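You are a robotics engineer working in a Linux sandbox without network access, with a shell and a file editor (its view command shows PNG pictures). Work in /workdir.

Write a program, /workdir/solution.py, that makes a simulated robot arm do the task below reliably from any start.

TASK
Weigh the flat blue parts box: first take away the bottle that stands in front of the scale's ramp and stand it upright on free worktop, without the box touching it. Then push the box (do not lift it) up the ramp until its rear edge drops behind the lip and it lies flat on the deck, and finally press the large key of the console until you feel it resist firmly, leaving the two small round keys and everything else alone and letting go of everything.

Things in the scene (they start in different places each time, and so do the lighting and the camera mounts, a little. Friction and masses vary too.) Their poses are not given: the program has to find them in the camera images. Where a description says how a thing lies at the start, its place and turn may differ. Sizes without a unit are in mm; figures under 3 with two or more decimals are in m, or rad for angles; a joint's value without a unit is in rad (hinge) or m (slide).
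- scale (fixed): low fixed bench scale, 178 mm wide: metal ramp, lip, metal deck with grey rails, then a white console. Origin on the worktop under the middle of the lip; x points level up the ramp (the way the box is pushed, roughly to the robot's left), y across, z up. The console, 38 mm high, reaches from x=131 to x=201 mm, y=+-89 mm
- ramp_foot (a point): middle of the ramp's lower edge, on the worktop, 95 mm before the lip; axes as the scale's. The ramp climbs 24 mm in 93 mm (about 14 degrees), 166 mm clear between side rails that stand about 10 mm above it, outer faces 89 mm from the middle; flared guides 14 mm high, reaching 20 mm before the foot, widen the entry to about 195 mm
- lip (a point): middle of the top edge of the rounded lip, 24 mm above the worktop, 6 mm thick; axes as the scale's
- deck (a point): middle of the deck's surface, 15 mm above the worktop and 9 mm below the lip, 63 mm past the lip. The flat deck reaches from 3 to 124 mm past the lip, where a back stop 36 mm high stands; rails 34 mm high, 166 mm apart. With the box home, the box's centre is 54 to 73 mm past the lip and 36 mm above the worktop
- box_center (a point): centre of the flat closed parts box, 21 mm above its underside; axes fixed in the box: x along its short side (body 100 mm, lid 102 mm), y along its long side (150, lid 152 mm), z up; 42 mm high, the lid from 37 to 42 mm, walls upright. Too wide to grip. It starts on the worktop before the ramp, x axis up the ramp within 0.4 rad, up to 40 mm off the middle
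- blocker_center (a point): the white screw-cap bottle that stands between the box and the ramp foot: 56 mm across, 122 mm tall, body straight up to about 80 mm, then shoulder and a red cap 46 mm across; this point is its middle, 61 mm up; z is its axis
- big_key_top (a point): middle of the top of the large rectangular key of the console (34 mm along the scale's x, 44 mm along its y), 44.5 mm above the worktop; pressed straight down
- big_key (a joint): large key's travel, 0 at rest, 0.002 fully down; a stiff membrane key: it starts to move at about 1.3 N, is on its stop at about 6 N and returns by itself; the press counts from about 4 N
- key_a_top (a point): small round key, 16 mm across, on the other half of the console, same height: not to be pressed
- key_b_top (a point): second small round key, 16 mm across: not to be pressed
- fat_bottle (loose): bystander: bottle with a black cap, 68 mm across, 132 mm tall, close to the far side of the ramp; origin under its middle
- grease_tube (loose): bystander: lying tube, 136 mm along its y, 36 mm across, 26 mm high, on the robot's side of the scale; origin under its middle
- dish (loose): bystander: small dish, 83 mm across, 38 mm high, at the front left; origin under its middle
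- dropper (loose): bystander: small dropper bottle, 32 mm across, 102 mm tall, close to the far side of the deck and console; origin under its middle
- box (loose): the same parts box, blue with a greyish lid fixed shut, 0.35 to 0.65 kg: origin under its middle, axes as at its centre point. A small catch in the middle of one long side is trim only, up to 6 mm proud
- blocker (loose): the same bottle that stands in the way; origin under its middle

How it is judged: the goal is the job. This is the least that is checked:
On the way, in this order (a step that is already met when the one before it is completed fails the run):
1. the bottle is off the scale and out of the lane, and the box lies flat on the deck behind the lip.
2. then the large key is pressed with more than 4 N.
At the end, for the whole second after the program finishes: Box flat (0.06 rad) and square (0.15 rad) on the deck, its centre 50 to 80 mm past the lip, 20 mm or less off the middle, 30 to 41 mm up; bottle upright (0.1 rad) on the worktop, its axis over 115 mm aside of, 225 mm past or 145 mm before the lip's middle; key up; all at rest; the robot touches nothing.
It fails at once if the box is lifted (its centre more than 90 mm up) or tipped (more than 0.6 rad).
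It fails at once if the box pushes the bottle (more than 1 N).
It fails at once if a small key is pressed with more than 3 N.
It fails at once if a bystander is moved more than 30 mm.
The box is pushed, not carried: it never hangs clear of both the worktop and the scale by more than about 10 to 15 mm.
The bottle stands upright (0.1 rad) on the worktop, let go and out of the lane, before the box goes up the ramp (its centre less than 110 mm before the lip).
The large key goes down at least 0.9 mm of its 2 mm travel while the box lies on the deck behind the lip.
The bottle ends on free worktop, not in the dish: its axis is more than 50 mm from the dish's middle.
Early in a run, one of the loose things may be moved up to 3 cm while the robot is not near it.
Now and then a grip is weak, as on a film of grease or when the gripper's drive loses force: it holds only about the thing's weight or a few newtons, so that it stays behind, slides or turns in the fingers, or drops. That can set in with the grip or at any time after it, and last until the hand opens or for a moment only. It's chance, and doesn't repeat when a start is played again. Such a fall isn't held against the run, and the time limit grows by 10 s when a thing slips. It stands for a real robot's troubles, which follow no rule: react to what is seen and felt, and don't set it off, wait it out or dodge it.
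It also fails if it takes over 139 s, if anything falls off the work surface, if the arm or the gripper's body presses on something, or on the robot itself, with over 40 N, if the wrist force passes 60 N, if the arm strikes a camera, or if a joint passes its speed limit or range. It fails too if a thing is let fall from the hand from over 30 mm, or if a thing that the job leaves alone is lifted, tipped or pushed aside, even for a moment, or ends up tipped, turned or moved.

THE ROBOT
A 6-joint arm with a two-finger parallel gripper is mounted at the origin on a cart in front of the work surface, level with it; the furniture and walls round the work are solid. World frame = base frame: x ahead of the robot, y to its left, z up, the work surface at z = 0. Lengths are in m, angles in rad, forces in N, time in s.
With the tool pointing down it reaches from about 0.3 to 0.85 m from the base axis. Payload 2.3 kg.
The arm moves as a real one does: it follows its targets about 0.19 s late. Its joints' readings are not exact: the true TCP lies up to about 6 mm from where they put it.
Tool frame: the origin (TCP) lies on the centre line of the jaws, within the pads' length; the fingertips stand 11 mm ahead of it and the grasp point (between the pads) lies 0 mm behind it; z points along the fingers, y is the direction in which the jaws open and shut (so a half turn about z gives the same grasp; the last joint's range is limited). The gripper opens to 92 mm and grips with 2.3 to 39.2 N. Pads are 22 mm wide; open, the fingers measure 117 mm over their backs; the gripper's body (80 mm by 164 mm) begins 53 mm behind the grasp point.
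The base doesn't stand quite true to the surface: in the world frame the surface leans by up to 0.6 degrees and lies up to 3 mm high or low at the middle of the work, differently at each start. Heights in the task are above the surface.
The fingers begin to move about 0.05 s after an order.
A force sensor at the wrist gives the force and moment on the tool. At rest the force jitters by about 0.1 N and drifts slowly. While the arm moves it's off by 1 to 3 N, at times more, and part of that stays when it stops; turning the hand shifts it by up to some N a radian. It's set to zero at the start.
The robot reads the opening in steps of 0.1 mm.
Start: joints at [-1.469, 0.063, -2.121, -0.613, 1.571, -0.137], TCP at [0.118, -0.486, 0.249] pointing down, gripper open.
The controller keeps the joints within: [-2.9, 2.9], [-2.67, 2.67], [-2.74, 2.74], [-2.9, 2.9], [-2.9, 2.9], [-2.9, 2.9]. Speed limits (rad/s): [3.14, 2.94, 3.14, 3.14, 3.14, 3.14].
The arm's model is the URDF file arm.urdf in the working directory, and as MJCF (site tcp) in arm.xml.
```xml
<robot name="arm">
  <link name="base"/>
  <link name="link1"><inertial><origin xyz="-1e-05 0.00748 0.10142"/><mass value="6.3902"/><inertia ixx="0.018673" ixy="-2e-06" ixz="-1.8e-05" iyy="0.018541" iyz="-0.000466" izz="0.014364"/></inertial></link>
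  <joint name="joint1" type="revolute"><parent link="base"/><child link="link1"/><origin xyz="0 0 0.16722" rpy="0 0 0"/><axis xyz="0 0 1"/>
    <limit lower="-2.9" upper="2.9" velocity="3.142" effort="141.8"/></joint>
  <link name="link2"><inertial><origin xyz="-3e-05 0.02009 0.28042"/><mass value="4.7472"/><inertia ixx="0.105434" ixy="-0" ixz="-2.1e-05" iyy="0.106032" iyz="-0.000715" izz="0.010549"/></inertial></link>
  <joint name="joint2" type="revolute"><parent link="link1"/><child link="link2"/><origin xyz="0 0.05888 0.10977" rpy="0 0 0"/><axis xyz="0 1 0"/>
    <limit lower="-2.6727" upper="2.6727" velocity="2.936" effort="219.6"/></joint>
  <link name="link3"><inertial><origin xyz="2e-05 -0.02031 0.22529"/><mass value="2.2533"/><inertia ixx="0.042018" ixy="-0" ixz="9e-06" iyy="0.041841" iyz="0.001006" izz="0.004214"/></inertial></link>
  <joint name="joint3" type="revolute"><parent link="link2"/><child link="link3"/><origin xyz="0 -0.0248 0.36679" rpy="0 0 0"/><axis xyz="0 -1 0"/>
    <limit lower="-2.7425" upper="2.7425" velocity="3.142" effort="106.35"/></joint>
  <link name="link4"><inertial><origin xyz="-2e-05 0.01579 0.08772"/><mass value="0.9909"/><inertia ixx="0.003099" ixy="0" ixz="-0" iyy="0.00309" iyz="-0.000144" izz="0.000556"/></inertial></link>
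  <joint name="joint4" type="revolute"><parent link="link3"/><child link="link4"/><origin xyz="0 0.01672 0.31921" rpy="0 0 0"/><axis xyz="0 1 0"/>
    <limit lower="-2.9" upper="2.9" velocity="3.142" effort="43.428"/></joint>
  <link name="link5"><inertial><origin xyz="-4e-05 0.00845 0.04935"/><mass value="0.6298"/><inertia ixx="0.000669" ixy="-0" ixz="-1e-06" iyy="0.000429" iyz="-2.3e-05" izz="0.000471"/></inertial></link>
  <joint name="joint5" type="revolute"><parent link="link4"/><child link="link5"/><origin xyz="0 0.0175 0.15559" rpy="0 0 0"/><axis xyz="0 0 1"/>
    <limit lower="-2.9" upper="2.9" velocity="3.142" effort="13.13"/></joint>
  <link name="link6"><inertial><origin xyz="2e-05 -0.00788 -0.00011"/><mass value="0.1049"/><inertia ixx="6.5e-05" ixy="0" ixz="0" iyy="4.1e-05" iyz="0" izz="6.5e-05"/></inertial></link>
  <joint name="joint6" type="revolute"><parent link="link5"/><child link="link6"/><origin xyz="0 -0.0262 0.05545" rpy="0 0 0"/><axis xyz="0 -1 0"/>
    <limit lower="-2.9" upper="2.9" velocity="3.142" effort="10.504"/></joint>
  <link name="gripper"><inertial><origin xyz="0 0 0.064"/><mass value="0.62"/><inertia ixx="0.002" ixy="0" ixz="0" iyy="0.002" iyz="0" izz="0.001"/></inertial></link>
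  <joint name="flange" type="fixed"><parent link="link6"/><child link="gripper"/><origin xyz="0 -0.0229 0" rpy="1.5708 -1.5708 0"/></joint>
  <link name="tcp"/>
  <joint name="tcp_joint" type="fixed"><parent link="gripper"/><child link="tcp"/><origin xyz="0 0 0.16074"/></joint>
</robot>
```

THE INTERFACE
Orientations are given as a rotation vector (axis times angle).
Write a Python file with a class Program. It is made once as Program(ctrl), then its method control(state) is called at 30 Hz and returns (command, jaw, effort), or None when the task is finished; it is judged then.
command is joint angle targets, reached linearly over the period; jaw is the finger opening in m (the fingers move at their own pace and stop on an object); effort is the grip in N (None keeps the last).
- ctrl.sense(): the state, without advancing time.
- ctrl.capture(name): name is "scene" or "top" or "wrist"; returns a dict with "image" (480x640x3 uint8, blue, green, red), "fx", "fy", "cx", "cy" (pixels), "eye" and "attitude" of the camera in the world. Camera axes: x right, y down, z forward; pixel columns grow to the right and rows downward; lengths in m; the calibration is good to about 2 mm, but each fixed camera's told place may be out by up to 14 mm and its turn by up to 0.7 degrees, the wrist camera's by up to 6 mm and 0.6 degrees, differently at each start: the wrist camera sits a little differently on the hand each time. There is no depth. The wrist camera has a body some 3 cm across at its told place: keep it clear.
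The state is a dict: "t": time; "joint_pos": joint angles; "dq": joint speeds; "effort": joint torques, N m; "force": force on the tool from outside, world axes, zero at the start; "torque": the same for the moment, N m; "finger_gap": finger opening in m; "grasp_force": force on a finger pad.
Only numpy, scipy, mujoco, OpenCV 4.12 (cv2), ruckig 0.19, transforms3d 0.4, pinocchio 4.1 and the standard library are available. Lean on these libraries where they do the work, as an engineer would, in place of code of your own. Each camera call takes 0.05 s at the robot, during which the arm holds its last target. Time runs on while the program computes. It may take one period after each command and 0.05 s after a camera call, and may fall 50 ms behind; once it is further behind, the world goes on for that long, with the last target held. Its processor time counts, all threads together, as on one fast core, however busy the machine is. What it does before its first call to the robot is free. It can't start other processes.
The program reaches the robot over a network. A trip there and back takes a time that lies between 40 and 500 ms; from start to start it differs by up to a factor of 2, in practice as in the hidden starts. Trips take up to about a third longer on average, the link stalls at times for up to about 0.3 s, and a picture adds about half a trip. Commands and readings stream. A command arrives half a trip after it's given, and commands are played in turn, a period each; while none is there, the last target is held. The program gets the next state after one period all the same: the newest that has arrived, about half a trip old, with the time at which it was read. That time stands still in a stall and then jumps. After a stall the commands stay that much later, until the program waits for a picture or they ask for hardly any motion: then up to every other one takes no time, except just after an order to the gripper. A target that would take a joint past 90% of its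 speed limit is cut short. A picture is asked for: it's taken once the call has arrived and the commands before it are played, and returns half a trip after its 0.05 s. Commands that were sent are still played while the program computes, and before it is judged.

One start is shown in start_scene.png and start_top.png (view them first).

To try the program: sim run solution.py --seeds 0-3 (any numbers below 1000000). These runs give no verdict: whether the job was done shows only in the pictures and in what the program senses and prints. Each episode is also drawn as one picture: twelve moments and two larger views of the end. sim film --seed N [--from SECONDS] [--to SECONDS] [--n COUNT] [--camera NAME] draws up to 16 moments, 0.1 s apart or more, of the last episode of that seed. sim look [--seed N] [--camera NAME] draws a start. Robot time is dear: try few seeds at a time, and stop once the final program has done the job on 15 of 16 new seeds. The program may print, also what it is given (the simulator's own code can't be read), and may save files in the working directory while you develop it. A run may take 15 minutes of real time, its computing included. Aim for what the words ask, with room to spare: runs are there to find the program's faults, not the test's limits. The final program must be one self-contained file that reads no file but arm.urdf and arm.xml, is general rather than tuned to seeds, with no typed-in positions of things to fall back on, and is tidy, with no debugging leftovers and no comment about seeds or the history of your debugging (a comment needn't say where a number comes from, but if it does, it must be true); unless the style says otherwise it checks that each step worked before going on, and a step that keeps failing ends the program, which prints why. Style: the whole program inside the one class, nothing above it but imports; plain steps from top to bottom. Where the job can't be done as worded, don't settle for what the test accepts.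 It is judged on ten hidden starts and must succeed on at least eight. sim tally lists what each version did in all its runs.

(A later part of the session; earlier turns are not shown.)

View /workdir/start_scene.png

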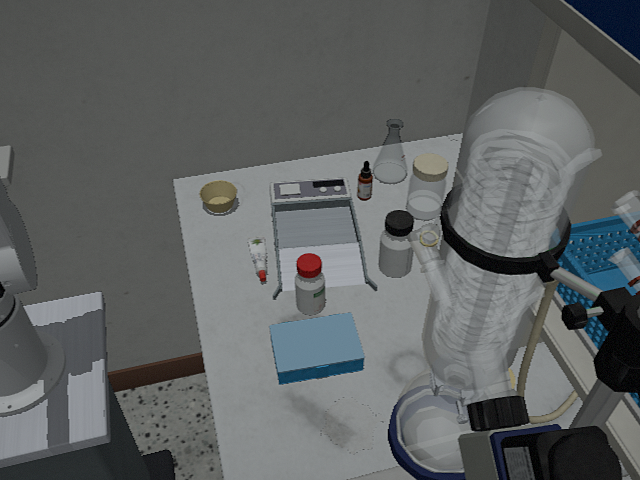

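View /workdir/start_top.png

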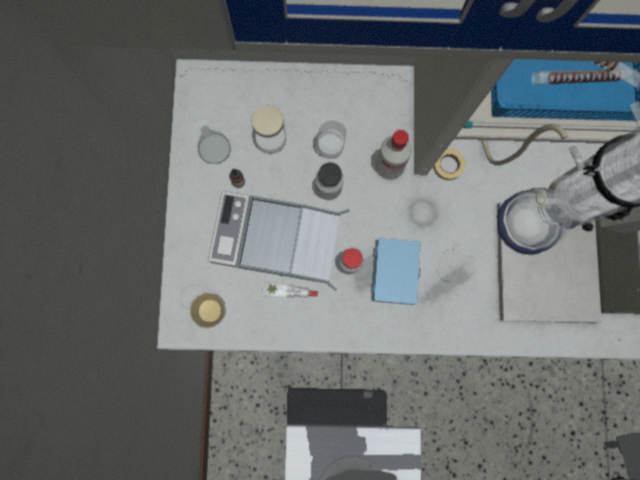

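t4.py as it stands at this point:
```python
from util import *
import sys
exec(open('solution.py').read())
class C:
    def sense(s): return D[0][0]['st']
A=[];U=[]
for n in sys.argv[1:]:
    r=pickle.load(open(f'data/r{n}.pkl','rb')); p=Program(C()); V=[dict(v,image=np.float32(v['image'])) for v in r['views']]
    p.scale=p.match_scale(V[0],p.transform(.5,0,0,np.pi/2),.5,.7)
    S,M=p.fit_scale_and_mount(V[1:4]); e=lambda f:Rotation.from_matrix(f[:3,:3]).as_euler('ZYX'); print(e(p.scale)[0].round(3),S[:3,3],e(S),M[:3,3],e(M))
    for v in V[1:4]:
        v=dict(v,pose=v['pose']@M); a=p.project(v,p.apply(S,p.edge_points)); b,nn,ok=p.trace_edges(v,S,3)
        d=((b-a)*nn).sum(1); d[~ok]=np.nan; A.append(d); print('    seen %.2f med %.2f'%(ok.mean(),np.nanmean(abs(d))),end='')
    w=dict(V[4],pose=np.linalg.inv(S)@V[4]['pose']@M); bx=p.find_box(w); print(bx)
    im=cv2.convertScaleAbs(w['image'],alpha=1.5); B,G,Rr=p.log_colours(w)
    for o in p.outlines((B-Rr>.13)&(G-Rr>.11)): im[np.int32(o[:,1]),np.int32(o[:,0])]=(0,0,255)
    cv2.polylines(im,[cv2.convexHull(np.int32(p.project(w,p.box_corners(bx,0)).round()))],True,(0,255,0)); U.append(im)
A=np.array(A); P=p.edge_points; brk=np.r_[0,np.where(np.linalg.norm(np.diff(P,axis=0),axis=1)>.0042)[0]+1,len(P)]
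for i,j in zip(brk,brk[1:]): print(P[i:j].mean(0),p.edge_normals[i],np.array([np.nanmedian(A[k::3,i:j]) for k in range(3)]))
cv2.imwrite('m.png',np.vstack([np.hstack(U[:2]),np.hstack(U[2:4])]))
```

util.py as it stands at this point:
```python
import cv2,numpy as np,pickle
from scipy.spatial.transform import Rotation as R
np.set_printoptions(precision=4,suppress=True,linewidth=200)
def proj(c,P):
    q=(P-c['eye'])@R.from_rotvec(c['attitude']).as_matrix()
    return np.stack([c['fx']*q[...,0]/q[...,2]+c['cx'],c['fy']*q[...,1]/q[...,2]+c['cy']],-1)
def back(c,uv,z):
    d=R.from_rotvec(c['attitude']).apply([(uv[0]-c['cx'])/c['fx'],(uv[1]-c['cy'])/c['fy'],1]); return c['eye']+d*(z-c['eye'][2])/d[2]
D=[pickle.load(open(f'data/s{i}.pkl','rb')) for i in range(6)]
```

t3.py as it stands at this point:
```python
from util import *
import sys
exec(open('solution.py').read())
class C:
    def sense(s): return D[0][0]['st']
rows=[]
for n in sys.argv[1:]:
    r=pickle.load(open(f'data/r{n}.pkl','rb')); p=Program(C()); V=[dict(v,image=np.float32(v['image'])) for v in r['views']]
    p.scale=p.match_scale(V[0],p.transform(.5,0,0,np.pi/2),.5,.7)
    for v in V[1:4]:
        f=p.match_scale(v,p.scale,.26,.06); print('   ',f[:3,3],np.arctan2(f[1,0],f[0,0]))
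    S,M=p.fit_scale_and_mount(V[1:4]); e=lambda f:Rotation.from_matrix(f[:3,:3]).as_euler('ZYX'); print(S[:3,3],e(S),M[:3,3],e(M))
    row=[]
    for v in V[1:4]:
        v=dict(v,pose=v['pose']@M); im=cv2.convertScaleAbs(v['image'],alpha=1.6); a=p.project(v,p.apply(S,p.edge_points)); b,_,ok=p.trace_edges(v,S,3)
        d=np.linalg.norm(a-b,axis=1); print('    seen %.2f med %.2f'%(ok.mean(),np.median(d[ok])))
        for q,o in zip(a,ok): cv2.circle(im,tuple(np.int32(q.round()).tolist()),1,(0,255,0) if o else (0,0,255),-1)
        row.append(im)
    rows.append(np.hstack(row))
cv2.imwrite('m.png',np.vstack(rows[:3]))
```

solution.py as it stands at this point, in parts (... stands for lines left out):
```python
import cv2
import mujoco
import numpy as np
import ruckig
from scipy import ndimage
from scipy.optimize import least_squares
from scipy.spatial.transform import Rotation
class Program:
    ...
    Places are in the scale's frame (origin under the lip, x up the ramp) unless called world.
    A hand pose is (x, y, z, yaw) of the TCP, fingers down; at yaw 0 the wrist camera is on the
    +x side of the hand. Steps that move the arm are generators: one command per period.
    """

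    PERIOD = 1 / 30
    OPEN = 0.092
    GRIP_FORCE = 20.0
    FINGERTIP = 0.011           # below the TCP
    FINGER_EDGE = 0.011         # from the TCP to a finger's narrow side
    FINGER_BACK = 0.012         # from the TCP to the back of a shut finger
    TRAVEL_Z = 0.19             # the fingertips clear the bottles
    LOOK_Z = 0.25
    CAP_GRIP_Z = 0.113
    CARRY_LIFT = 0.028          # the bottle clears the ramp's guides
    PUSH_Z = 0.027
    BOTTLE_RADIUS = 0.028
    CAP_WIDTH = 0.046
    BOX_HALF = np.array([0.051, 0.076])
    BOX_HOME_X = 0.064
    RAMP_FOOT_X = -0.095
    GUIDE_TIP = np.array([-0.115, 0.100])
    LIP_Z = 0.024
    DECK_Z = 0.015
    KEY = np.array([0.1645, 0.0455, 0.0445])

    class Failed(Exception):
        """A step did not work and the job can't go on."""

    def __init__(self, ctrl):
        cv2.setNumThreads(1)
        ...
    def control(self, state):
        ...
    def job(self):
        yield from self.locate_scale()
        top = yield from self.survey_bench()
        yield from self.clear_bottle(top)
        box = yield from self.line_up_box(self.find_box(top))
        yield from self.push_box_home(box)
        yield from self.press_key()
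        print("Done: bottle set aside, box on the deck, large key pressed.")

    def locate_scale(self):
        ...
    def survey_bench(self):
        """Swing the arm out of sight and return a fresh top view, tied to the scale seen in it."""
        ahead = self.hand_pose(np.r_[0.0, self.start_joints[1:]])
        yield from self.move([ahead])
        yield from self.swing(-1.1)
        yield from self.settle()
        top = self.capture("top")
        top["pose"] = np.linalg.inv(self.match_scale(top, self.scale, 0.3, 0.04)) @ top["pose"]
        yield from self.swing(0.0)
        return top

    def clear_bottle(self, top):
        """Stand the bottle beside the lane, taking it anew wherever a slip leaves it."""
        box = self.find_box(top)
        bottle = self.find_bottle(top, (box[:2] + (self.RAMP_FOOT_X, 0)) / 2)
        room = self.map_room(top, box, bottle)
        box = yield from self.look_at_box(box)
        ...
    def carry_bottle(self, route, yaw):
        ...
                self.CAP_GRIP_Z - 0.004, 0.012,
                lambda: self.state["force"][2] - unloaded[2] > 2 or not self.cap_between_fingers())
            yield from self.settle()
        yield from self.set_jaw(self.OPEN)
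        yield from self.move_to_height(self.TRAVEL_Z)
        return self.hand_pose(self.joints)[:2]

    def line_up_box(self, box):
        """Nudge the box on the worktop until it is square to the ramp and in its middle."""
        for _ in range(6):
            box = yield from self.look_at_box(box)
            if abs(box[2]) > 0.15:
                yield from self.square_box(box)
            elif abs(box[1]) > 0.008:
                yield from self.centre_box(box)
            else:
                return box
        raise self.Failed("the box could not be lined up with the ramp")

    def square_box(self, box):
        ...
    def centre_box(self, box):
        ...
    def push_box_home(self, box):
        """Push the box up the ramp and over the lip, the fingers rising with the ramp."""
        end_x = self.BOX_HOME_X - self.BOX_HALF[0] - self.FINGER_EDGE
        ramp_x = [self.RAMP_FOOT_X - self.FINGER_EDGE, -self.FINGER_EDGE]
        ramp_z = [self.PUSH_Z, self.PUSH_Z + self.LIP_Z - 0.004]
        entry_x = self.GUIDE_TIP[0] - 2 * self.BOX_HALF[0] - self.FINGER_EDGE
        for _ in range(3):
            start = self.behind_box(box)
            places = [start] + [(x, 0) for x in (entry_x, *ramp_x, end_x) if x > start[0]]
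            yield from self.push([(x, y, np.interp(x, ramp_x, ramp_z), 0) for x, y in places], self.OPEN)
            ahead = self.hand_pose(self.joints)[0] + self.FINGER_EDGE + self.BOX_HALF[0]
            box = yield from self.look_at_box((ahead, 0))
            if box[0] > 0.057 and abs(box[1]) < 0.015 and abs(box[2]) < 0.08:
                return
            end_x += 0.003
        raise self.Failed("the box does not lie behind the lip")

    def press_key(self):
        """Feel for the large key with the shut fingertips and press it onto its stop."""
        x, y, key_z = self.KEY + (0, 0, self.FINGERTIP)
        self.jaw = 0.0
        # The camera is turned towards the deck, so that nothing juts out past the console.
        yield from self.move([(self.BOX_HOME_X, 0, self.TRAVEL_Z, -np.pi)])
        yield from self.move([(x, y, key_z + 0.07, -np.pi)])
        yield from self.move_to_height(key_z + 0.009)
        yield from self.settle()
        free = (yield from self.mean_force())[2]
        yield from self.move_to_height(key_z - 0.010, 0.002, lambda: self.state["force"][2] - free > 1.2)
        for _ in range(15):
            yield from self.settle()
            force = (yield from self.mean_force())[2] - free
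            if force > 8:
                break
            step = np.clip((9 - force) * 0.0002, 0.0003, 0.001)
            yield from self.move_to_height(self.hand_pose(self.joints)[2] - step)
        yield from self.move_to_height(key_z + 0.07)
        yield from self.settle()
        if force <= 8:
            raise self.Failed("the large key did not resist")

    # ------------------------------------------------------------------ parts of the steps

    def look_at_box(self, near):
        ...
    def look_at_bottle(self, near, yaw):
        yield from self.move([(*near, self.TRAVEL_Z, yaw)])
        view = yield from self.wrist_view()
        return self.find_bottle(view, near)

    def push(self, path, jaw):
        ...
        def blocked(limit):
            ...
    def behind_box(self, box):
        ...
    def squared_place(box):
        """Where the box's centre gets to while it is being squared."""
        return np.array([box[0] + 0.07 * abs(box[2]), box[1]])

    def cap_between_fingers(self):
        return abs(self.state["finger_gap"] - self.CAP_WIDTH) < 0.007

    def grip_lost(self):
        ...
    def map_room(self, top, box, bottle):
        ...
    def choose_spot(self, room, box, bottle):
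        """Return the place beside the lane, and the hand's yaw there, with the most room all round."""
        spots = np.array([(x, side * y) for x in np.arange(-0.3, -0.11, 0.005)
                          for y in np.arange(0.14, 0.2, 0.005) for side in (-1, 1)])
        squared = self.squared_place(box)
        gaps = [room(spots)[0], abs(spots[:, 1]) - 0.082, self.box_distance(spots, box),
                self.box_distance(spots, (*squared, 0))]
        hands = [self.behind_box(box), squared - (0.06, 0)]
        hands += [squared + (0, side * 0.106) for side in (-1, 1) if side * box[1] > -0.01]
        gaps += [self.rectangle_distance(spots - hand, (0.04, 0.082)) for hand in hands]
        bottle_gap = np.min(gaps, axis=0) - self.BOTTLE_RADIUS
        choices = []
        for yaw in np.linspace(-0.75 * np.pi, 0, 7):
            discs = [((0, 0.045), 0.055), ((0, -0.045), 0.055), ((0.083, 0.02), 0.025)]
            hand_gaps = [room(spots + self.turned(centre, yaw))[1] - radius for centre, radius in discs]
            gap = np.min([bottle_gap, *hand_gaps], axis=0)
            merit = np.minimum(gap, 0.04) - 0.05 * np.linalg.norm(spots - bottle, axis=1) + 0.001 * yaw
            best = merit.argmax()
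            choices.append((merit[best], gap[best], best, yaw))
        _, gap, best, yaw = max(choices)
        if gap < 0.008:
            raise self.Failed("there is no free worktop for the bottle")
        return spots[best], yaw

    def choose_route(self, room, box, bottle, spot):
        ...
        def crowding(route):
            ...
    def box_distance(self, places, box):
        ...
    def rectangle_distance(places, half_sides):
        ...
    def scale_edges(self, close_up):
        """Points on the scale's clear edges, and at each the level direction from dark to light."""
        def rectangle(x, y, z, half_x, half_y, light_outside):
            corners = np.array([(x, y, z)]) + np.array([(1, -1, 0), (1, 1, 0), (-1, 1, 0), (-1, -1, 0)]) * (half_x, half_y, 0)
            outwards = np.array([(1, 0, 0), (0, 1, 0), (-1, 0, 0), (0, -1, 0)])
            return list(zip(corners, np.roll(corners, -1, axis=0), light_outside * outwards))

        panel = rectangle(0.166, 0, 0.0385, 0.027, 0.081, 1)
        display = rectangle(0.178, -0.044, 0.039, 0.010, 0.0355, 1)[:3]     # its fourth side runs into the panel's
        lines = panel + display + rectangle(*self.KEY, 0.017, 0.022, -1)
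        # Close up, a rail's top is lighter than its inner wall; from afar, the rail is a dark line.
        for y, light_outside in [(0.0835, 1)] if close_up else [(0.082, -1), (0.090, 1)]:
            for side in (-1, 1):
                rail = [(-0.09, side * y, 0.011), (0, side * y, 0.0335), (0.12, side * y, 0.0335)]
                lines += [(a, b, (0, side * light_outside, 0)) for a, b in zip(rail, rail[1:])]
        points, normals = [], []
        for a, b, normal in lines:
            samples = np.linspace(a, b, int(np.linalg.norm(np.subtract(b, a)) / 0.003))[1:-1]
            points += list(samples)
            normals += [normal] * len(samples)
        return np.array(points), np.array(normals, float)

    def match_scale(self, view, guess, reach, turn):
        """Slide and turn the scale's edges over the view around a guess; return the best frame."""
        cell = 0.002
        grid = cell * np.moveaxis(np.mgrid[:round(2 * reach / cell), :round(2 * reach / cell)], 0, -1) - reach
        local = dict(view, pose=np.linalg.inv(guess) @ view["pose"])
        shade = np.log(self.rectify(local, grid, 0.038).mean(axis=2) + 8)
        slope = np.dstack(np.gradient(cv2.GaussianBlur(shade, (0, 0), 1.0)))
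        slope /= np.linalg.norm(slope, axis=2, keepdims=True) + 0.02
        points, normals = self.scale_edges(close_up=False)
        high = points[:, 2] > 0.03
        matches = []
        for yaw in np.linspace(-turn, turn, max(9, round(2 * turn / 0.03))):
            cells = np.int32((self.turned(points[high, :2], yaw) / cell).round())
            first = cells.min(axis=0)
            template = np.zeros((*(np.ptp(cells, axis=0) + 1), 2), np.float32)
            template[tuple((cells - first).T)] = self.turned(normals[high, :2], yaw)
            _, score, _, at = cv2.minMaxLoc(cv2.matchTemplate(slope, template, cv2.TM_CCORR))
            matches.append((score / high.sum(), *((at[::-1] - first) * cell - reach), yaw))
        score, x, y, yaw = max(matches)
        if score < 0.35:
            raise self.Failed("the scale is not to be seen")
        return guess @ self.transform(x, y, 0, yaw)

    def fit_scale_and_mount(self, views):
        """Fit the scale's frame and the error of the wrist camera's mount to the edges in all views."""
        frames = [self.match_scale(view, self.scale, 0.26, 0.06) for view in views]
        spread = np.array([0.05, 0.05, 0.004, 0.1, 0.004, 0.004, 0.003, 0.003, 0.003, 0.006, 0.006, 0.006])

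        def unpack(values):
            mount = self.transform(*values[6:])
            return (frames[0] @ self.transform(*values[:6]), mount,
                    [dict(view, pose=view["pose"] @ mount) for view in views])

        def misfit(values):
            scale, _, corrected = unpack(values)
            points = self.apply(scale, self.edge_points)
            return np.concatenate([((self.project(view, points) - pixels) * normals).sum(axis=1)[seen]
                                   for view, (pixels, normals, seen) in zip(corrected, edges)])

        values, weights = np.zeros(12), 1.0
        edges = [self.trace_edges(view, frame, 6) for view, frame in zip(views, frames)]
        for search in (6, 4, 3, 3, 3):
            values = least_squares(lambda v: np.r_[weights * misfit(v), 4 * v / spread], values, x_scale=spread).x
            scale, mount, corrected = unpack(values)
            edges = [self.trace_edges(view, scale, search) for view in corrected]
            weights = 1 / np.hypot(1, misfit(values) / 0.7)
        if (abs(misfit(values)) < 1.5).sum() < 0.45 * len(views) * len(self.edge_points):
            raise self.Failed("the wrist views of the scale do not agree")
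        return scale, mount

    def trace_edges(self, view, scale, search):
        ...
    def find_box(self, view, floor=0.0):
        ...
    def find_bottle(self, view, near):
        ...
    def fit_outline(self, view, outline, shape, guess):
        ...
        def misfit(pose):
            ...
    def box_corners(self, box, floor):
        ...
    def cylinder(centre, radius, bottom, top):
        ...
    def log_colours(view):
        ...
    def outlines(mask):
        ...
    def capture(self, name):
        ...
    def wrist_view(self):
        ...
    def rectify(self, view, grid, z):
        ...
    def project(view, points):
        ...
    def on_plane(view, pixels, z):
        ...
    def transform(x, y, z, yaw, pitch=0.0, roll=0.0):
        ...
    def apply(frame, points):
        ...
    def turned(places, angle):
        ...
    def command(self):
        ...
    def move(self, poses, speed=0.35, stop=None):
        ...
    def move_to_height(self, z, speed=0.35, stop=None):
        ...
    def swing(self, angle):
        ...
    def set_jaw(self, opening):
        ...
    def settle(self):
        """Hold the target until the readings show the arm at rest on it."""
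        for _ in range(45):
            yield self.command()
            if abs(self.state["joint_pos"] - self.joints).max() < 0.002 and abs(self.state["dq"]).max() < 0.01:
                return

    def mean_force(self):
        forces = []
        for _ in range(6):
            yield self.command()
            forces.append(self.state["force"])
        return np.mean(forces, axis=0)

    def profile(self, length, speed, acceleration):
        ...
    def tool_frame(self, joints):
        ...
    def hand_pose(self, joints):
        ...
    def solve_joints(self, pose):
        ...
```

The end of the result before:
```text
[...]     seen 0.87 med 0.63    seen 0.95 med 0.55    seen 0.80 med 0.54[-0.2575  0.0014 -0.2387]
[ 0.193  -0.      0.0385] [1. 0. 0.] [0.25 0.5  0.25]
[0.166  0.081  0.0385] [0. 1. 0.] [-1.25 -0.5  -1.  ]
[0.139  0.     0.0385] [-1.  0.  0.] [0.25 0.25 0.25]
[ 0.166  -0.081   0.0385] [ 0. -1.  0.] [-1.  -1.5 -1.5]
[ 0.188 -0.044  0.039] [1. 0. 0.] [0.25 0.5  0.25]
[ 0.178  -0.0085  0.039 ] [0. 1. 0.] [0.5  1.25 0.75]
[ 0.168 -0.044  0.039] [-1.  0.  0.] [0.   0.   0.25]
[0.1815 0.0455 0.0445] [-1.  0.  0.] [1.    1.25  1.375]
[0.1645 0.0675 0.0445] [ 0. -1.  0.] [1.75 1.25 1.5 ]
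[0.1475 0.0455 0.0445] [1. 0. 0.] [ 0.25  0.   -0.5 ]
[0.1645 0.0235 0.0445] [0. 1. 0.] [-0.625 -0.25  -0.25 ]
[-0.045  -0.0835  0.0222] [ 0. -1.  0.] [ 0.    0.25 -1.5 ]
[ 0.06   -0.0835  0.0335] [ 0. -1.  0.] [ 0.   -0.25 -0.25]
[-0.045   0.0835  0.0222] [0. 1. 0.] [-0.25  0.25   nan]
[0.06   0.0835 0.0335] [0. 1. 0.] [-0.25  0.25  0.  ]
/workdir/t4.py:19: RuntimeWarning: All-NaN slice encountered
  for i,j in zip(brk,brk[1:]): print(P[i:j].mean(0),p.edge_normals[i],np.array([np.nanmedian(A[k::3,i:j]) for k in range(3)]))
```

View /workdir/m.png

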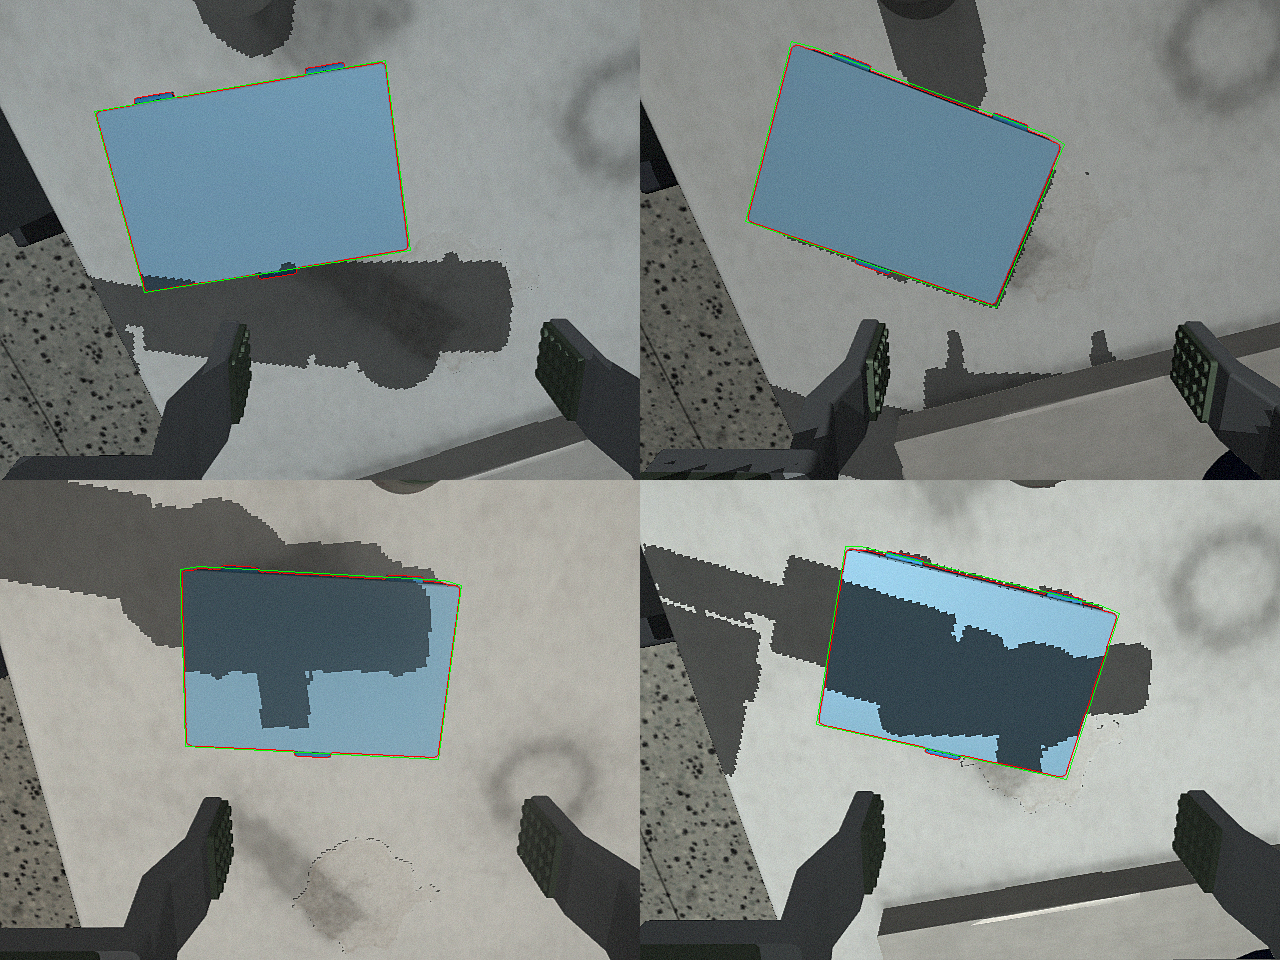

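```bash
cd /workdir; sed -i 's/0.027, 0.081, 1/0.027, 0.080, 1/; s/0.178, -0.044, 0.039, 0.010, 0.0355/0.178, -0.043, 0.039, 0.010, 0.035/; s/\[0.1645, 0.0455, 0.0445\]/[0.164, 0.0445, 0.0445]/; s/self.scale, 0.26, 0.06/self.scale, 0.26, 0.08/' solution.py; python t4.py 362392 342874 363258 345910 2>/dev/null; cat solution.py wrap.py > dev.py; sim run dev.py --seeds 0-1
```

```text
1.206 [0.5674 0.1005 0.0013] [ 1.2365 -0.0013 -0.0001] [-0.0004 -0.0018  0.0002] [0.002  0.0009 0.0039]
    seen 0.87 med 0.37    seen 0.93 med 0.35    seen 0.81 med 0.38[-0.2471  0.0358  0.1619]
1.236 [ 0.5624  0.0482 -0.0024] [ 1.252  -0.0007  0.0001] [-0.0012 -0.0023 -0.0021] [-0.0008 -0.0024  0.0029]
    seen 0.93 med 0.33    seen 0.98 med 0.26    seen 0.82 med 0.35[-0.2502  0.0207 -0.3088]
1.449 [ 0.5406  0.1977 -0.0009] [1.4944 0.0009 0.0005] [ 0.0034 -0.0009 -0.0009] [0.0033 0.0024 0.0032]
    seen 0.97 med 0.39    seen 0.98 med 0.31    seen 0.80 med 0.44[-0.2549  0.001  -0.0589]
1.358 [ 0.5448  0.0785 -0.0012] [ 1.3931 -0.0012 -0.0006] [-0.      0.0004 -0.0005] [ 0.0018  0.0018 -0.0002]
    seen 0.90 med 0.63    seen 0.93 med 0.47    seen 0.81 med 0.49[-0.2573  0.0012 -0.2389]
[0.193  0.     0.0385] [1. 0. 0.] [0.25 0.25 0.25]
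[0.166  0.08   0.0385] [0. 1. 0.] [-0.25   0.5   -0.125]
[ 0.139  -0.      0.0385] [-1.  0.  0.] [0.25 0.25 0.25]
[ 0.166  -0.08    0.0385] [ 0. -1.  0.] [0. 0. 0.]
[ 0.188 -0.043  0.039] [1. 0. 0.] [0.25 0.25 0.25]
[ 0.178 -0.008  0.039] [0. 1. 0.] [-0.5    0.5   -0.125]
[ 0.168 -0.043  0.039] [-1.  0.  0.] [0.   0.25 0.25]
[0.181  0.0445 0.0445] [-1.  0.  0.] [0.   0.5  0.75]
[0.164  0.0665 0.0445] [ 0. -1.  0.] [0.5  0.25 0.5 ]
[0.147  0.0445 0.0445] [1. 0. 0.] [1.   0.5  0.25]
[0.164  0.0225 0.0445] [0. 1. 0.] [0.5  0.75 1.  ]
[-0.045  -0.0835  0.0222] [ 0. -1.  0.] [ 0.   0.  -1.5]
[ 0.06   -0.0835  0.0335] [ 0. -1.  0.] [ 0.   -0.25 -0.25]
[-0.045   0.0835  0.0222] [0. 1. 0.] [-0.375  0.25     nan]
[0.06   0.0835 0.0335] [0. 1. 0.] [-0.5  0.  -0.5]
seed 0: ran (81.23 s, 0.69 s of it while the program computed)
  peaks (forces smoothed over 0.04 s; joint_speed as a share of its limit): {'wrist_N': 24.95, 'joint_speed': 0.6}
  printed:
    9.5 scale [0.5674 0.1005 0.0013] [ 1.2364 -0.0014 -0.0001] mount [-0.0004 -0.0019  0.0002] [0.002  0.0009 0.0038]
    15.9 box [-0.2513  0.0241  0.186 ] 1.00
    15.9 cap [-0.1389  0.0387] 1.00
    18.0 box [-0.247   0.0361  0.1621] 1.00
    18.0 spot [-0.235 -0.155] -0.39269908169872414
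    20.1 cap [-0.1352  0.0463] 1.00
    35.5 cap [-0.2349 -0.1571] 1.00
    35.5 box [-0.2513  0.0241  0.186 ] 1.00
    37.7 box [-0.247   0.0361  0.1625] 1.00
    43.3 pushed 0.092 [-0.2976  0.032   0.027   0.    ] maxF 2.4
    44.5 box [-0.2335  0.0306  0.0535] 0.94
    50.4 pushed 0.0 [-0.2366  0.0879  0.027   0.0535] maxF 3.8
    52.1 box [-0.2318  0.0041  0.0563] 1.00
    63.9 pushed 0.092 [0.002 0.    0.047 0.   ] maxF 8.9
    65.1 box [ 0.0629 -0.0025  0.0041] 0.94
    79.7 key force 17.9 tip z 0.0418
    Done: bottle set aside, box on the deck, large key pressed.
    data/r362392.pkl
seed 1: ran (71.99 s, 0.71 s of it while the program computed)
  peaks (forces smoothed over 0.04 s; joint_speed as a share of its limit): {'wrist_N': 18.18, 'joint_speed': 0.6}
  printed:
    10.9 scale [ 0.5406  0.1977 -0.0009] [1.4944 0.0009 0.0004] mount [ 0.0033 -0.001  -0.0008] [0.0031 0.0025 0.003 ]
    18.0 box [-0.2554 -0.0145 -0.0324] 1.00
    18.0 cap [-0.1301 -0.0611] 1.00
    20.3 box [-0.255   0.001  -0.0589] 1.00
    20.3 spot [-0.14  0.14] 0.0
    22.7 cap [-0.1302 -0.0509] 1.00
    38.0 cap [-0.1405  0.14  ] 1.00
    38.0 box [-0.2554 -0.0145 -0.0324] 1.00
    40.7 box [-0.255   0.001  -0.0588] 1.00
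    53.3 pushed 0.092 [0.002 0.    0.047 0.   ] maxF 12.1
    54.8 box [ 0.0629 -0.0006  0.0027] 0.89
    70.3 key force 13.8 tip z 0.0411
    Done: bottle set aside, box on the deck, large key pressed.
    data/r363258.pkl
seed 0 drawn, picture: /workdir/pics/film_13_0.png
seed 1 drawn, picture: /workdir/pics/film_13_1.png
2 run
```

View /workdir/pics/film_13_0.png

```bash
cd /workdir; cat > plot.py <<'E'
from util import *
import sys
rows=[]
for n in sys.argv[1:]:
    n,*tt=n.split(':'); L=pickle.load(open(f'data/r{n}.pkl','rb'))['log']; t0,t1=(float(tt[0]),float(tt[1])) if tt else (18,L[-1,0]); L=L[(L[:,0]>=t0)&(L[:,0]<=t1)]
    im=np.full((460,1800,3),255,'u1'); X=(L[:,0]-t0)/(t1-t0)*1750+40
    for t in range(int(t0)+1,int(t1)+1,2 if t1-t0>30 else 1): x=int((t-t0)/(t1-t0)*1750+40); cv2.line(im,(x,0),(x,445),(230,)*3); cv2.putText(im,str(t),(x-8,456),0,.4,0)
    for f in range(-15,30,5): cv2.line(im,(30,290-f*10),(1800,290-f*10),(230,)*3); cv2.putText(im,str(f),(0,294-f*10),0,.4,0)
    for k,(y,c,l) in enumerate([(L[:,5],(0,0,255),'Fx'),(L[:,6],(0,160,0),'Fy'),(L[:,7],(255,0,0),'Fz'),(L[:,3]*100,(0,0,0),'z cm'),(L[:,8]*100,(200,0,200),'gap cm'),(L[:,9],(0,160,255),'grip'),(L[:,1]*50,(150,150,150),'x 2cm')]):
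        cv2.polylines(im,[np.int32(np.c_[X,290-y*10])],False,c); cv2.putText(im,l,(60+70*k,12),0,.45,c)
    rows.append(im)
cv2.imwrite('m.png',np.vstack(rows))
E
python plot.py 362392 363258
```

View /workdir/m.png

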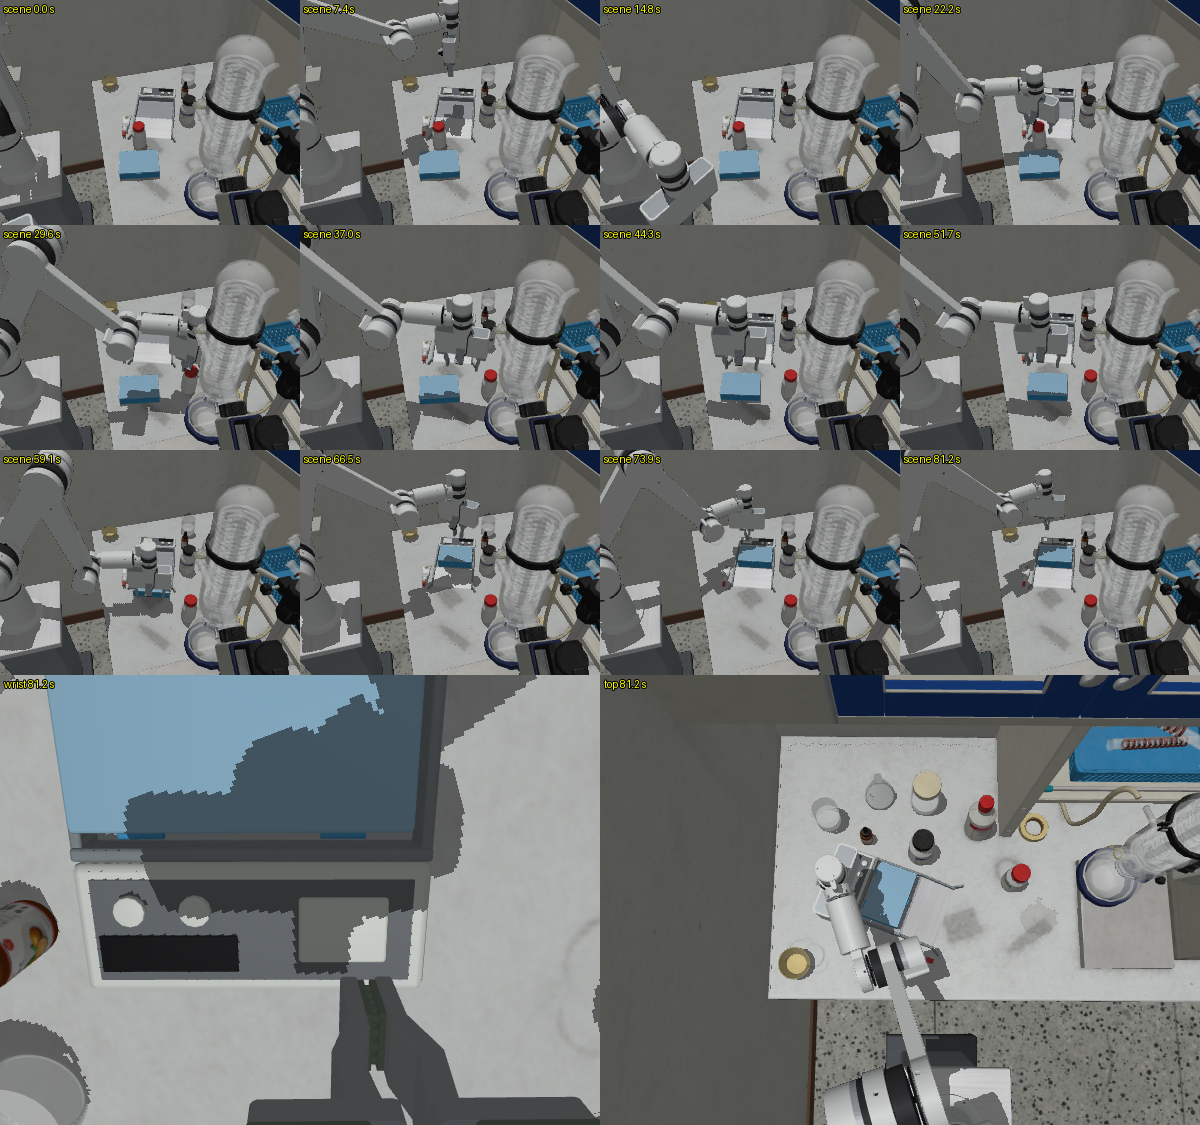

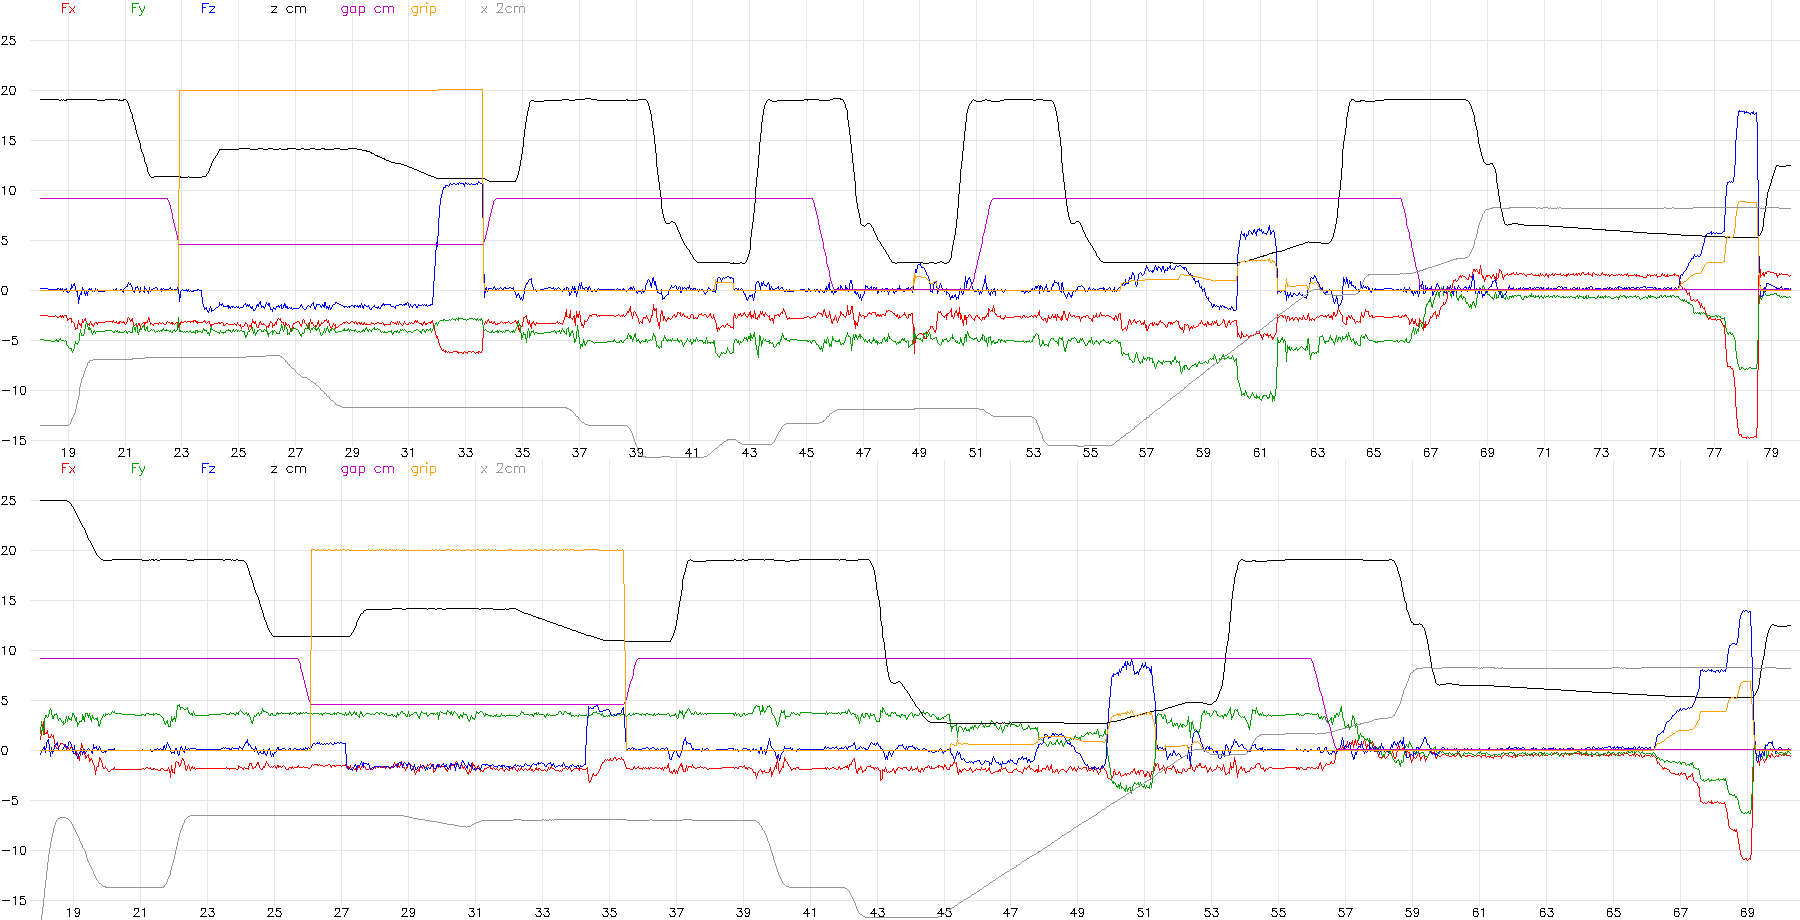

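```bash
cd /workdir; python - <<'E'
s=open('solution.py').read()
def rep(a,b):
    global s
    assert s.count(a)==1,a
    s=s.replace(a,b)
def func(name,nxt,new):
    global s
    a=s.index("    def "+name); b=s.index(nxt,a+5); s=s[:a]+new+s[b:]
rep("GRIP_FORCE = 20.0","GRIP_FORCE = 16.0")
rep("PUSH_Z = 0.027","PUSH_Z = 0.025")
rep("FINGER_BACK = 0.012","FINGER_BACK = 0.009")
rep("self.scale, 0.3, 0.04","self.scale, 0.3, 0.0")
rep("max(9, round(2 * turn / 0.03))","1 + round(2 * turn / 0.02)")
rep("0.07 * abs(box[2])","0.08 * abs(box[2])")
rep("np.arange(-0.3, -0.11, 0.005)","np.arange(-0.23, -0.11, 0.005)")
rep("np.linspace(-0.75 * np.pi, 0, 7)","np.linspace(-np.pi / 2, 0, 5)")
rep('''        ramp_x = [self.RAMP_FOOT_X - self.FINGER_EDGE, -self.FINGER_EDGE]
        ramp_z = [self.PUSH_Z, self.PUSH_Z + self.LIP_Z - 0.004]
''','''        # The fingers climb a little faster than the box, so that their friction doesn't press it down.
        ramp_x = [self.RAMP_FOOT_X - 0.02, -0.033]
        ramp_z = [self.PUSH_Z, self.PUSH_Z + self.LIP_Z]
''')
rep('''        yield from self.clear_bottle(top)
        box = yield from self.line_up_box(self.find_box(top))
''','''        box = yield from self.look_at_box(self.find_box(top))
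        yield from self.clear_bottle(top, box)
        box = yield from self.line_up_box(box)
''')
func("clear_bottle","    def line_up_box",'''    def clear_bottle(self, top, box):
        """Stand the bottle beside the lane, taking it anew wherever a slip leaves it."""
        bottle = self.find_bottle(top, (box[:2] + (self.RAMP_FOOT_X, 0)) / 2)
        room = self.map_room(top, self.find_box(top), bottle)
        spot, yaw = self.choose_spot(room, box, bottle)
        bottle = yield from self.look_at_bottle(bottle, yaw)
        for _ in range(4):
            left_at = yield from self.carry_bottle(self.choose_route(room, box, bottle, spot), yaw)
            bottle = yield from self.look_at_bottle(left_at, yaw)
            if np.linalg.norm(bottle - spot) < 0.01:
                return
        raise self.Failed("the bottle could not be brought to its place")

    def carry_bottle(self, route, yaw):
        """Take the bottle by its cap along the route; return where the hand left it."""
        carry_z = self.CAP_GRIP_Z + self.CARRY_LIFT
        yield from self.move([(*route[0], self.CAP_GRIP_Z + 0.05, yaw), (*route[0], self.CAP_GRIP_Z, yaw)], 0.1)
        yield from self.settle()
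        free = (yield from self.mean_force())[2]
        yield from self.set_jaw(0.0)
        if not self.grip_lost():
            yield from self.move_to_height(carry_z, 0.06, self.grip_lost)
            yield from self.settle()
        if not self.grip_lost():
            yield from self.move([(*place, carry_z, yaw) for place in route[1:]], 0.08, self.grip_lost)
        lost_at = self.hand_pose(self.state["joint_pos"])[:2]
        if self.grip_lost():
            print("The grip on the bottle gave way.")
        yield from self.settle()
        in_hand = self.cap_between_fingers()
        if in_hand:
            yield from self.move_to_height(self.CAP_GRIP_Z - 0.003, 0.012,
                                           lambda: self.state["force"][2] - free > 1 or not self.cap_between_fingers())
            yield from self.settle()
        yield from self.set_jaw(self.OPEN)
        yield from self.move_to_height(self.TRAVEL_Z)
        return self.hand_pose(self.joints)[:2] if in_hand else lost_at

''')
func("press_key","    # ---",'''    def press_key(self):
        """Feel for the large key with the shut fingertips and press it onto its stop."""
        x, y, key_z = self.KEY + (0, 0, self.FINGERTIP)
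        self.jaw = 0.0
        # The camera is turned towards the deck, so that nothing juts out past the console.
        yield from self.move([(self.BOX_HOME_X, 0, self.TRAVEL_Z, -np.pi)])
        yield from self.move([(x, y, key_z + 0.07, -np.pi)])
        yield from self.move_to_height(key_z + 0.009)
        yield from self.settle()
        free = (yield from self.mean_force())[2]
        for speed, limit in [(0.002, 1.2), (0.0006, 8.5)]:
            yield from self.move_to_height(key_z - 0.012, speed, lambda: self.state["force"][2] - free > limit)
            yield from self.hold(0.6)
        force = (yield from self.mean_force())[2] - free
        yield from self.move_to_height(key_z + 0.07)
        yield from self.settle()
        if force < 7:
            raise self.Failed("the large key did not resist firmly")

''')
rep("yield from self.move([(*near, self.TRAVEL_Z, yaw)])","yield from self.move([(*(near - self.turned((0.03, 0), yaw)), self.TRAVEL_Z, yaw)])")
rep('''return abs(self.state["finger_gap"] - self.CAP_WIDTH) < 0.007''','''return self.state["finger_gap"] > self.CAP_WIDTH - 0.01''')
rep('''    def mean_force''','''    def hold(self, seconds):
        for _ in range(round(seconds / self.PERIOD)):
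            yield self.command()

    def mean_force''')
rep('''            corners = np.array([(x, y, z)]) + np.array([(1, -1, 0), (1, 1, 0), (-1, 1, 0), (-1, -1, 0)]) * (half_x, half_y, 0)
''','''            corners = [(x + i * half_x, y + j * half_y, z) for i, j in [(1, -1), (1, 1), (-1, 1), (-1, -1)]]
''')
open('solution.py','w').write(s)
E
cat solution.py wrap.py > dev.py; sim run dev.py --seeds 2-7
```

```text
seed 2: ran (85.43 s, 0.88 s of it while the program computed)
  peaks (forces smoothed over 0.04 s; joint_speed as a share of its limit): {'wrist_N': 15.43, 'joint_speed': 0.6}
  printed:
    10.0 scale [ 0.5624  0.0482 -0.0024] [ 1.2519 -0.0007  0.0001] mount [-0.0012 -0.0023 -0.0021] [-0.0008 -0.0023  0.0029]
    16.6 box [-0.2574  0.0203 -0.3198] 1.00
    19.0 box [-0.25    0.021  -0.3102] 1.00
    19.0 cap [-0.141  0.013] 1.00
    19.0 box [-0.2574  0.0203 -0.3198] 1.00
    19.0 spot [-0.23 -0.15] -0.39269908169872414
    21.2 cap [-0.1347  0.0145] 1.00
    36.5 cap [-0.2301 -0.1512] 1.00
    38.9 box [-0.25    0.021  -0.3115] 1.00
    45.1 pushed 0.092 [-0.2871  0.0288  0.025   0.    ] maxF 1.9
    46.4 box [-0.2198  0.0337 -0.1043] 0.95
    52.6 pushed 0.0 [-0.2144  0.0847  0.025  -0.1043] maxF 4.9
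    54.2 box [-0.2233  0.0013 -0.1084] 1.00
    66.0 pushed 0.092 [0.002 0.    0.049 0.   ] maxF 4.9
    67.4 box [ 0.0626  0.0022 -0.0037] 0.92
    83.8 key force 12.4 tip z 0.0423
    Done: bottle set aside, box on the deck, large key pressed.
    data/r342874.pkl
seed 3: ran (88.64 s, 0.86 s of it while the program computed)
  peaks (forces smoothed over 0.04 s; joint_speed as a share of its limit): {'wrist_N': 18.25, 'joint_speed': 0.61}
  printed:
    10.3 scale [ 0.5448  0.0785 -0.0011] [ 1.3934 -0.0013 -0.0007] mount [-0.      0.0004 -0.0006] [ 0.0017  0.0019 -0.0004]
    17.1 box [-0.262  -0.0009 -0.2478] 1.00
    19.4 box [-0.2573  0.0013 -0.2396] 1.00
    19.4 cap [-0.1307 -0.0417] 1.00
    19.4 box [-0.262  -0.0009 -0.2478] 1.00
    19.4 spot [-0.155  0.14 ] 0.0
    21.6 cap [-0.1287 -0.0406] 1.00
    37.5 cap [-0.1548  0.139 ] 1.00
    40.0 box [-0.2573  0.0013 -0.2391] 1.00
    46.1 pushed 0.092 [-0.3002  0.0073  0.025   0.    ] maxF 2.8
    47.4 box [-0.2344  0.0114 -0.0702] 0.98
    53.1 pushed 0.0 [-0.2292  0.0848  0.025  -0.0702] maxF 4.7
    54.8 box [-0.2351  0.0013 -0.0709] 1.00
    66.8 pushed 0.092 [0.002 0.    0.049 0.   ] maxF 8.4
    68.2 box [0.0633 0.0011 0.0002] 0.95
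    86.9 key force 12.6 tip z 0.0386
    Done: bottle set aside, box on the deck, large key pressed.
    data/r345910.pkl
seed 4: ran (80.33 s, 0.88 s of it while the program computed)
  peaks (forces smoothed over 0.04 s; joint_speed as a share of its limit): {'wrist_N': 16.49, 'joint_speed': 0.61}
  printed:
    10.9 scale [ 0.5545  0.1405 -0.0028] [1.2531 0.0012 0.0002] mount [ 0.0004  0.0016 -0.0012] [ 0.0036 -0.0009  0.0009]
    17.9 box [-0.2516 -0.0016 -0.2457] 1.00
    20.1 box [-0.2506 -0.0016 -0.224 ] 0.97
    20.1 cap [-0.1289  0.0047] 1.00
    20.1 box [-0.2516 -0.0016 -0.2457] 1.00
    20.1 spot [-0.135 -0.14 ] -1.1780972450961724
    22.9 cap [-0.1283  0.0054] 1.00
    39.3 cap [-0.1349 -0.14  ] 1.00
    42.2 box [-0.2507 -0.0016 -0.224 ] 0.99
    48.2 pushed 0.092 [-0.2948  0.004   0.025   0.    ] maxF 2.4
    49.5 box [-0.2292  0.0079 -0.0739] 0.89
    61.6 pushed 0.092 [0.002 0.    0.049 0.   ] maxF 5.8
    63.0 box [0.0629 0.003  0.0036] 0.89
    78.6 key force 12.5 tip z 0.0455
    Done: bottle set aside, box on the deck, large key pressed.
    data/r363792.pkl
seed 5: ran (86.45 s, 0.89 s of it while the program computed)
  peaks (forces smoothed over 0.04 s; joint_speed as a share of its limit): {'wrist_N': 25.35, 'joint_speed': 0.6}
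  printed:
    10.5 scale [ 0.591   0.1296 -0.0024] [ 1.3029 -0.0004 -0.0002] mount [-0.0015  0.0037 -0.0003] [-0.0003 -0.0012 -0.0042]
    17.4 box [-0.2593 -0.0046 -0.3359] 1.00
    19.6 box [-0.2577 -0.0054 -0.315 ] 0.94
    19.6 cap [-0.1349  0.05  ] 1.00
    19.6 box [-0.2593 -0.0046 -0.3359] 1.00
    19.6 spot [-0.13   0.175] 0.0
    21.7 cap [-0.1341  0.0508] 1.00
    37.4 cap [-0.1296  0.173 ] 1.00
    40.1 box [-0.2577 -0.0054 -0.3144] 0.94
    46.4 pushed 0.092 [-0.2946  0.0024  0.025   0.    ] maxF 2.3
    47.7 box [-0.227   0.0083 -0.1014] 1.00
    53.5 pushed 0.0 [-0.2192  0.0846  0.025  -0.1014] maxF 2.6
    55.5 box [-0.2276  0.0003 -0.1013] 1.00
    67.4 pushed 0.092 [0.002 0.    0.049 0.   ] maxF 6.3
    68.7 box [ 0.0631  0.0021 -0.0041] 0.96
    84.8 key force 11.9 tip z 0.0429
    Done: bottle set aside, box on the deck, large key pressed.
    data/r333056.pkl
seed 6: ran (83.21 s, 0.86 s of it while the program computed)
  peaks (forces smoothed over 0.04 s; joint_speed as a share of its limit): {'wrist_N': 16.34, 'joint_speed': 0.6}
  printed:
    11.2 scale [0.5482 0.1785 0.0026] [1.3332 0.     0.0005] mount [-0.0006  0.0001  0.0016] [ 0.0025 -0.0018  0.0025]
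    18.3 box [-0.2481  0.0122 -0.1228] 1.00
    20.5 box [-0.2449  0.0154 -0.1143] 0.98
    20.5 cap [-0.1363 -0.042 ] 1.00
    20.5 box [-0.2481  0.0122 -0.1228] 1.00
    20.5 spot [-0.23 -0.14] -0.7853981633974483
    23.2 cap [-0.1344 -0.0406] 1.00
    38.6 cap [-0.2305 -0.1409] 1.00
    41.3 box [-0.2449  0.0154 -0.1147] 1.00
    47.2 pushed 0.0 [-0.2369  0.0845  0.025  -0.1147] maxF 2.7
    49.0 box [-0.2464  0.0007 -0.1097] 1.00
    61.7 pushed 0.092 [0.002 0.    0.049 0.   ] maxF 4.5
    63.2 box [0.0631 0.0027 0.0022] 0.91
    81.4 key force 12.8 tip z 0.0402
    Done: bottle set aside, box on the deck, large key pressed.
    data/r346941.pkl
seed 7: ran (48.37 s, 0.9 s of it while the program computed)
  peaks (forces smoothed over 0.04 s; joint_speed as a share of its limit): {'wrist_N': 12.18, 'joint_speed': 0.6}
  printed:
    10.0 scale [0.5382 0.2189 0.001 ] [ 1.2966 -0.0007 -0.0002] mount [ 0.0007 -0.0003  0.0005] [0.0029 0.0005 0.0029]
    16.8 box [-0.2579  0.0304  0.2203] 1.00
    18.8 box [-0.2537  0.0354  0.2264] 1.00
    18.8 cap [-0.1337 -0.0057] 1.00
    18.8 box [-0.2579  0.0304  0.2203] 1.00
    18.8 spot [-0.155 -0.15 ] 0.0
    20.7 cap [-0.1295 -0.0032] 1.00
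    35.5 cap [-0.1543 -0.1519] 1.00
    37.9 box [-0.2538  0.0354  0.226 ] 1.00
    43.8 pushed 0.092 [-0.2977  0.0297  0.025   0.    ] maxF 3.4
    45.1 box [-0.233   0.0266  0.0504] 0.99
    Stopped: the hand can't reach [-0.238  0.129  0.134  0.05 ]
    data/r345002.pkl
seed 2 drawn, picture: /workdir/pics/film_19_2.png
seed 3 drawn, picture: /workdir/pics/film_19_3.png
seed 4 drawn, picture: /workdir/pics/film_19_4.png
seed 5 drawn, picture: /workdir/pics/film_19_5.png
seed 6 drawn, picture: /workdir/pics/film_19_6.png
seed 7 drawn, picture: /workdir/pics/film_19_7.png
6 run
```

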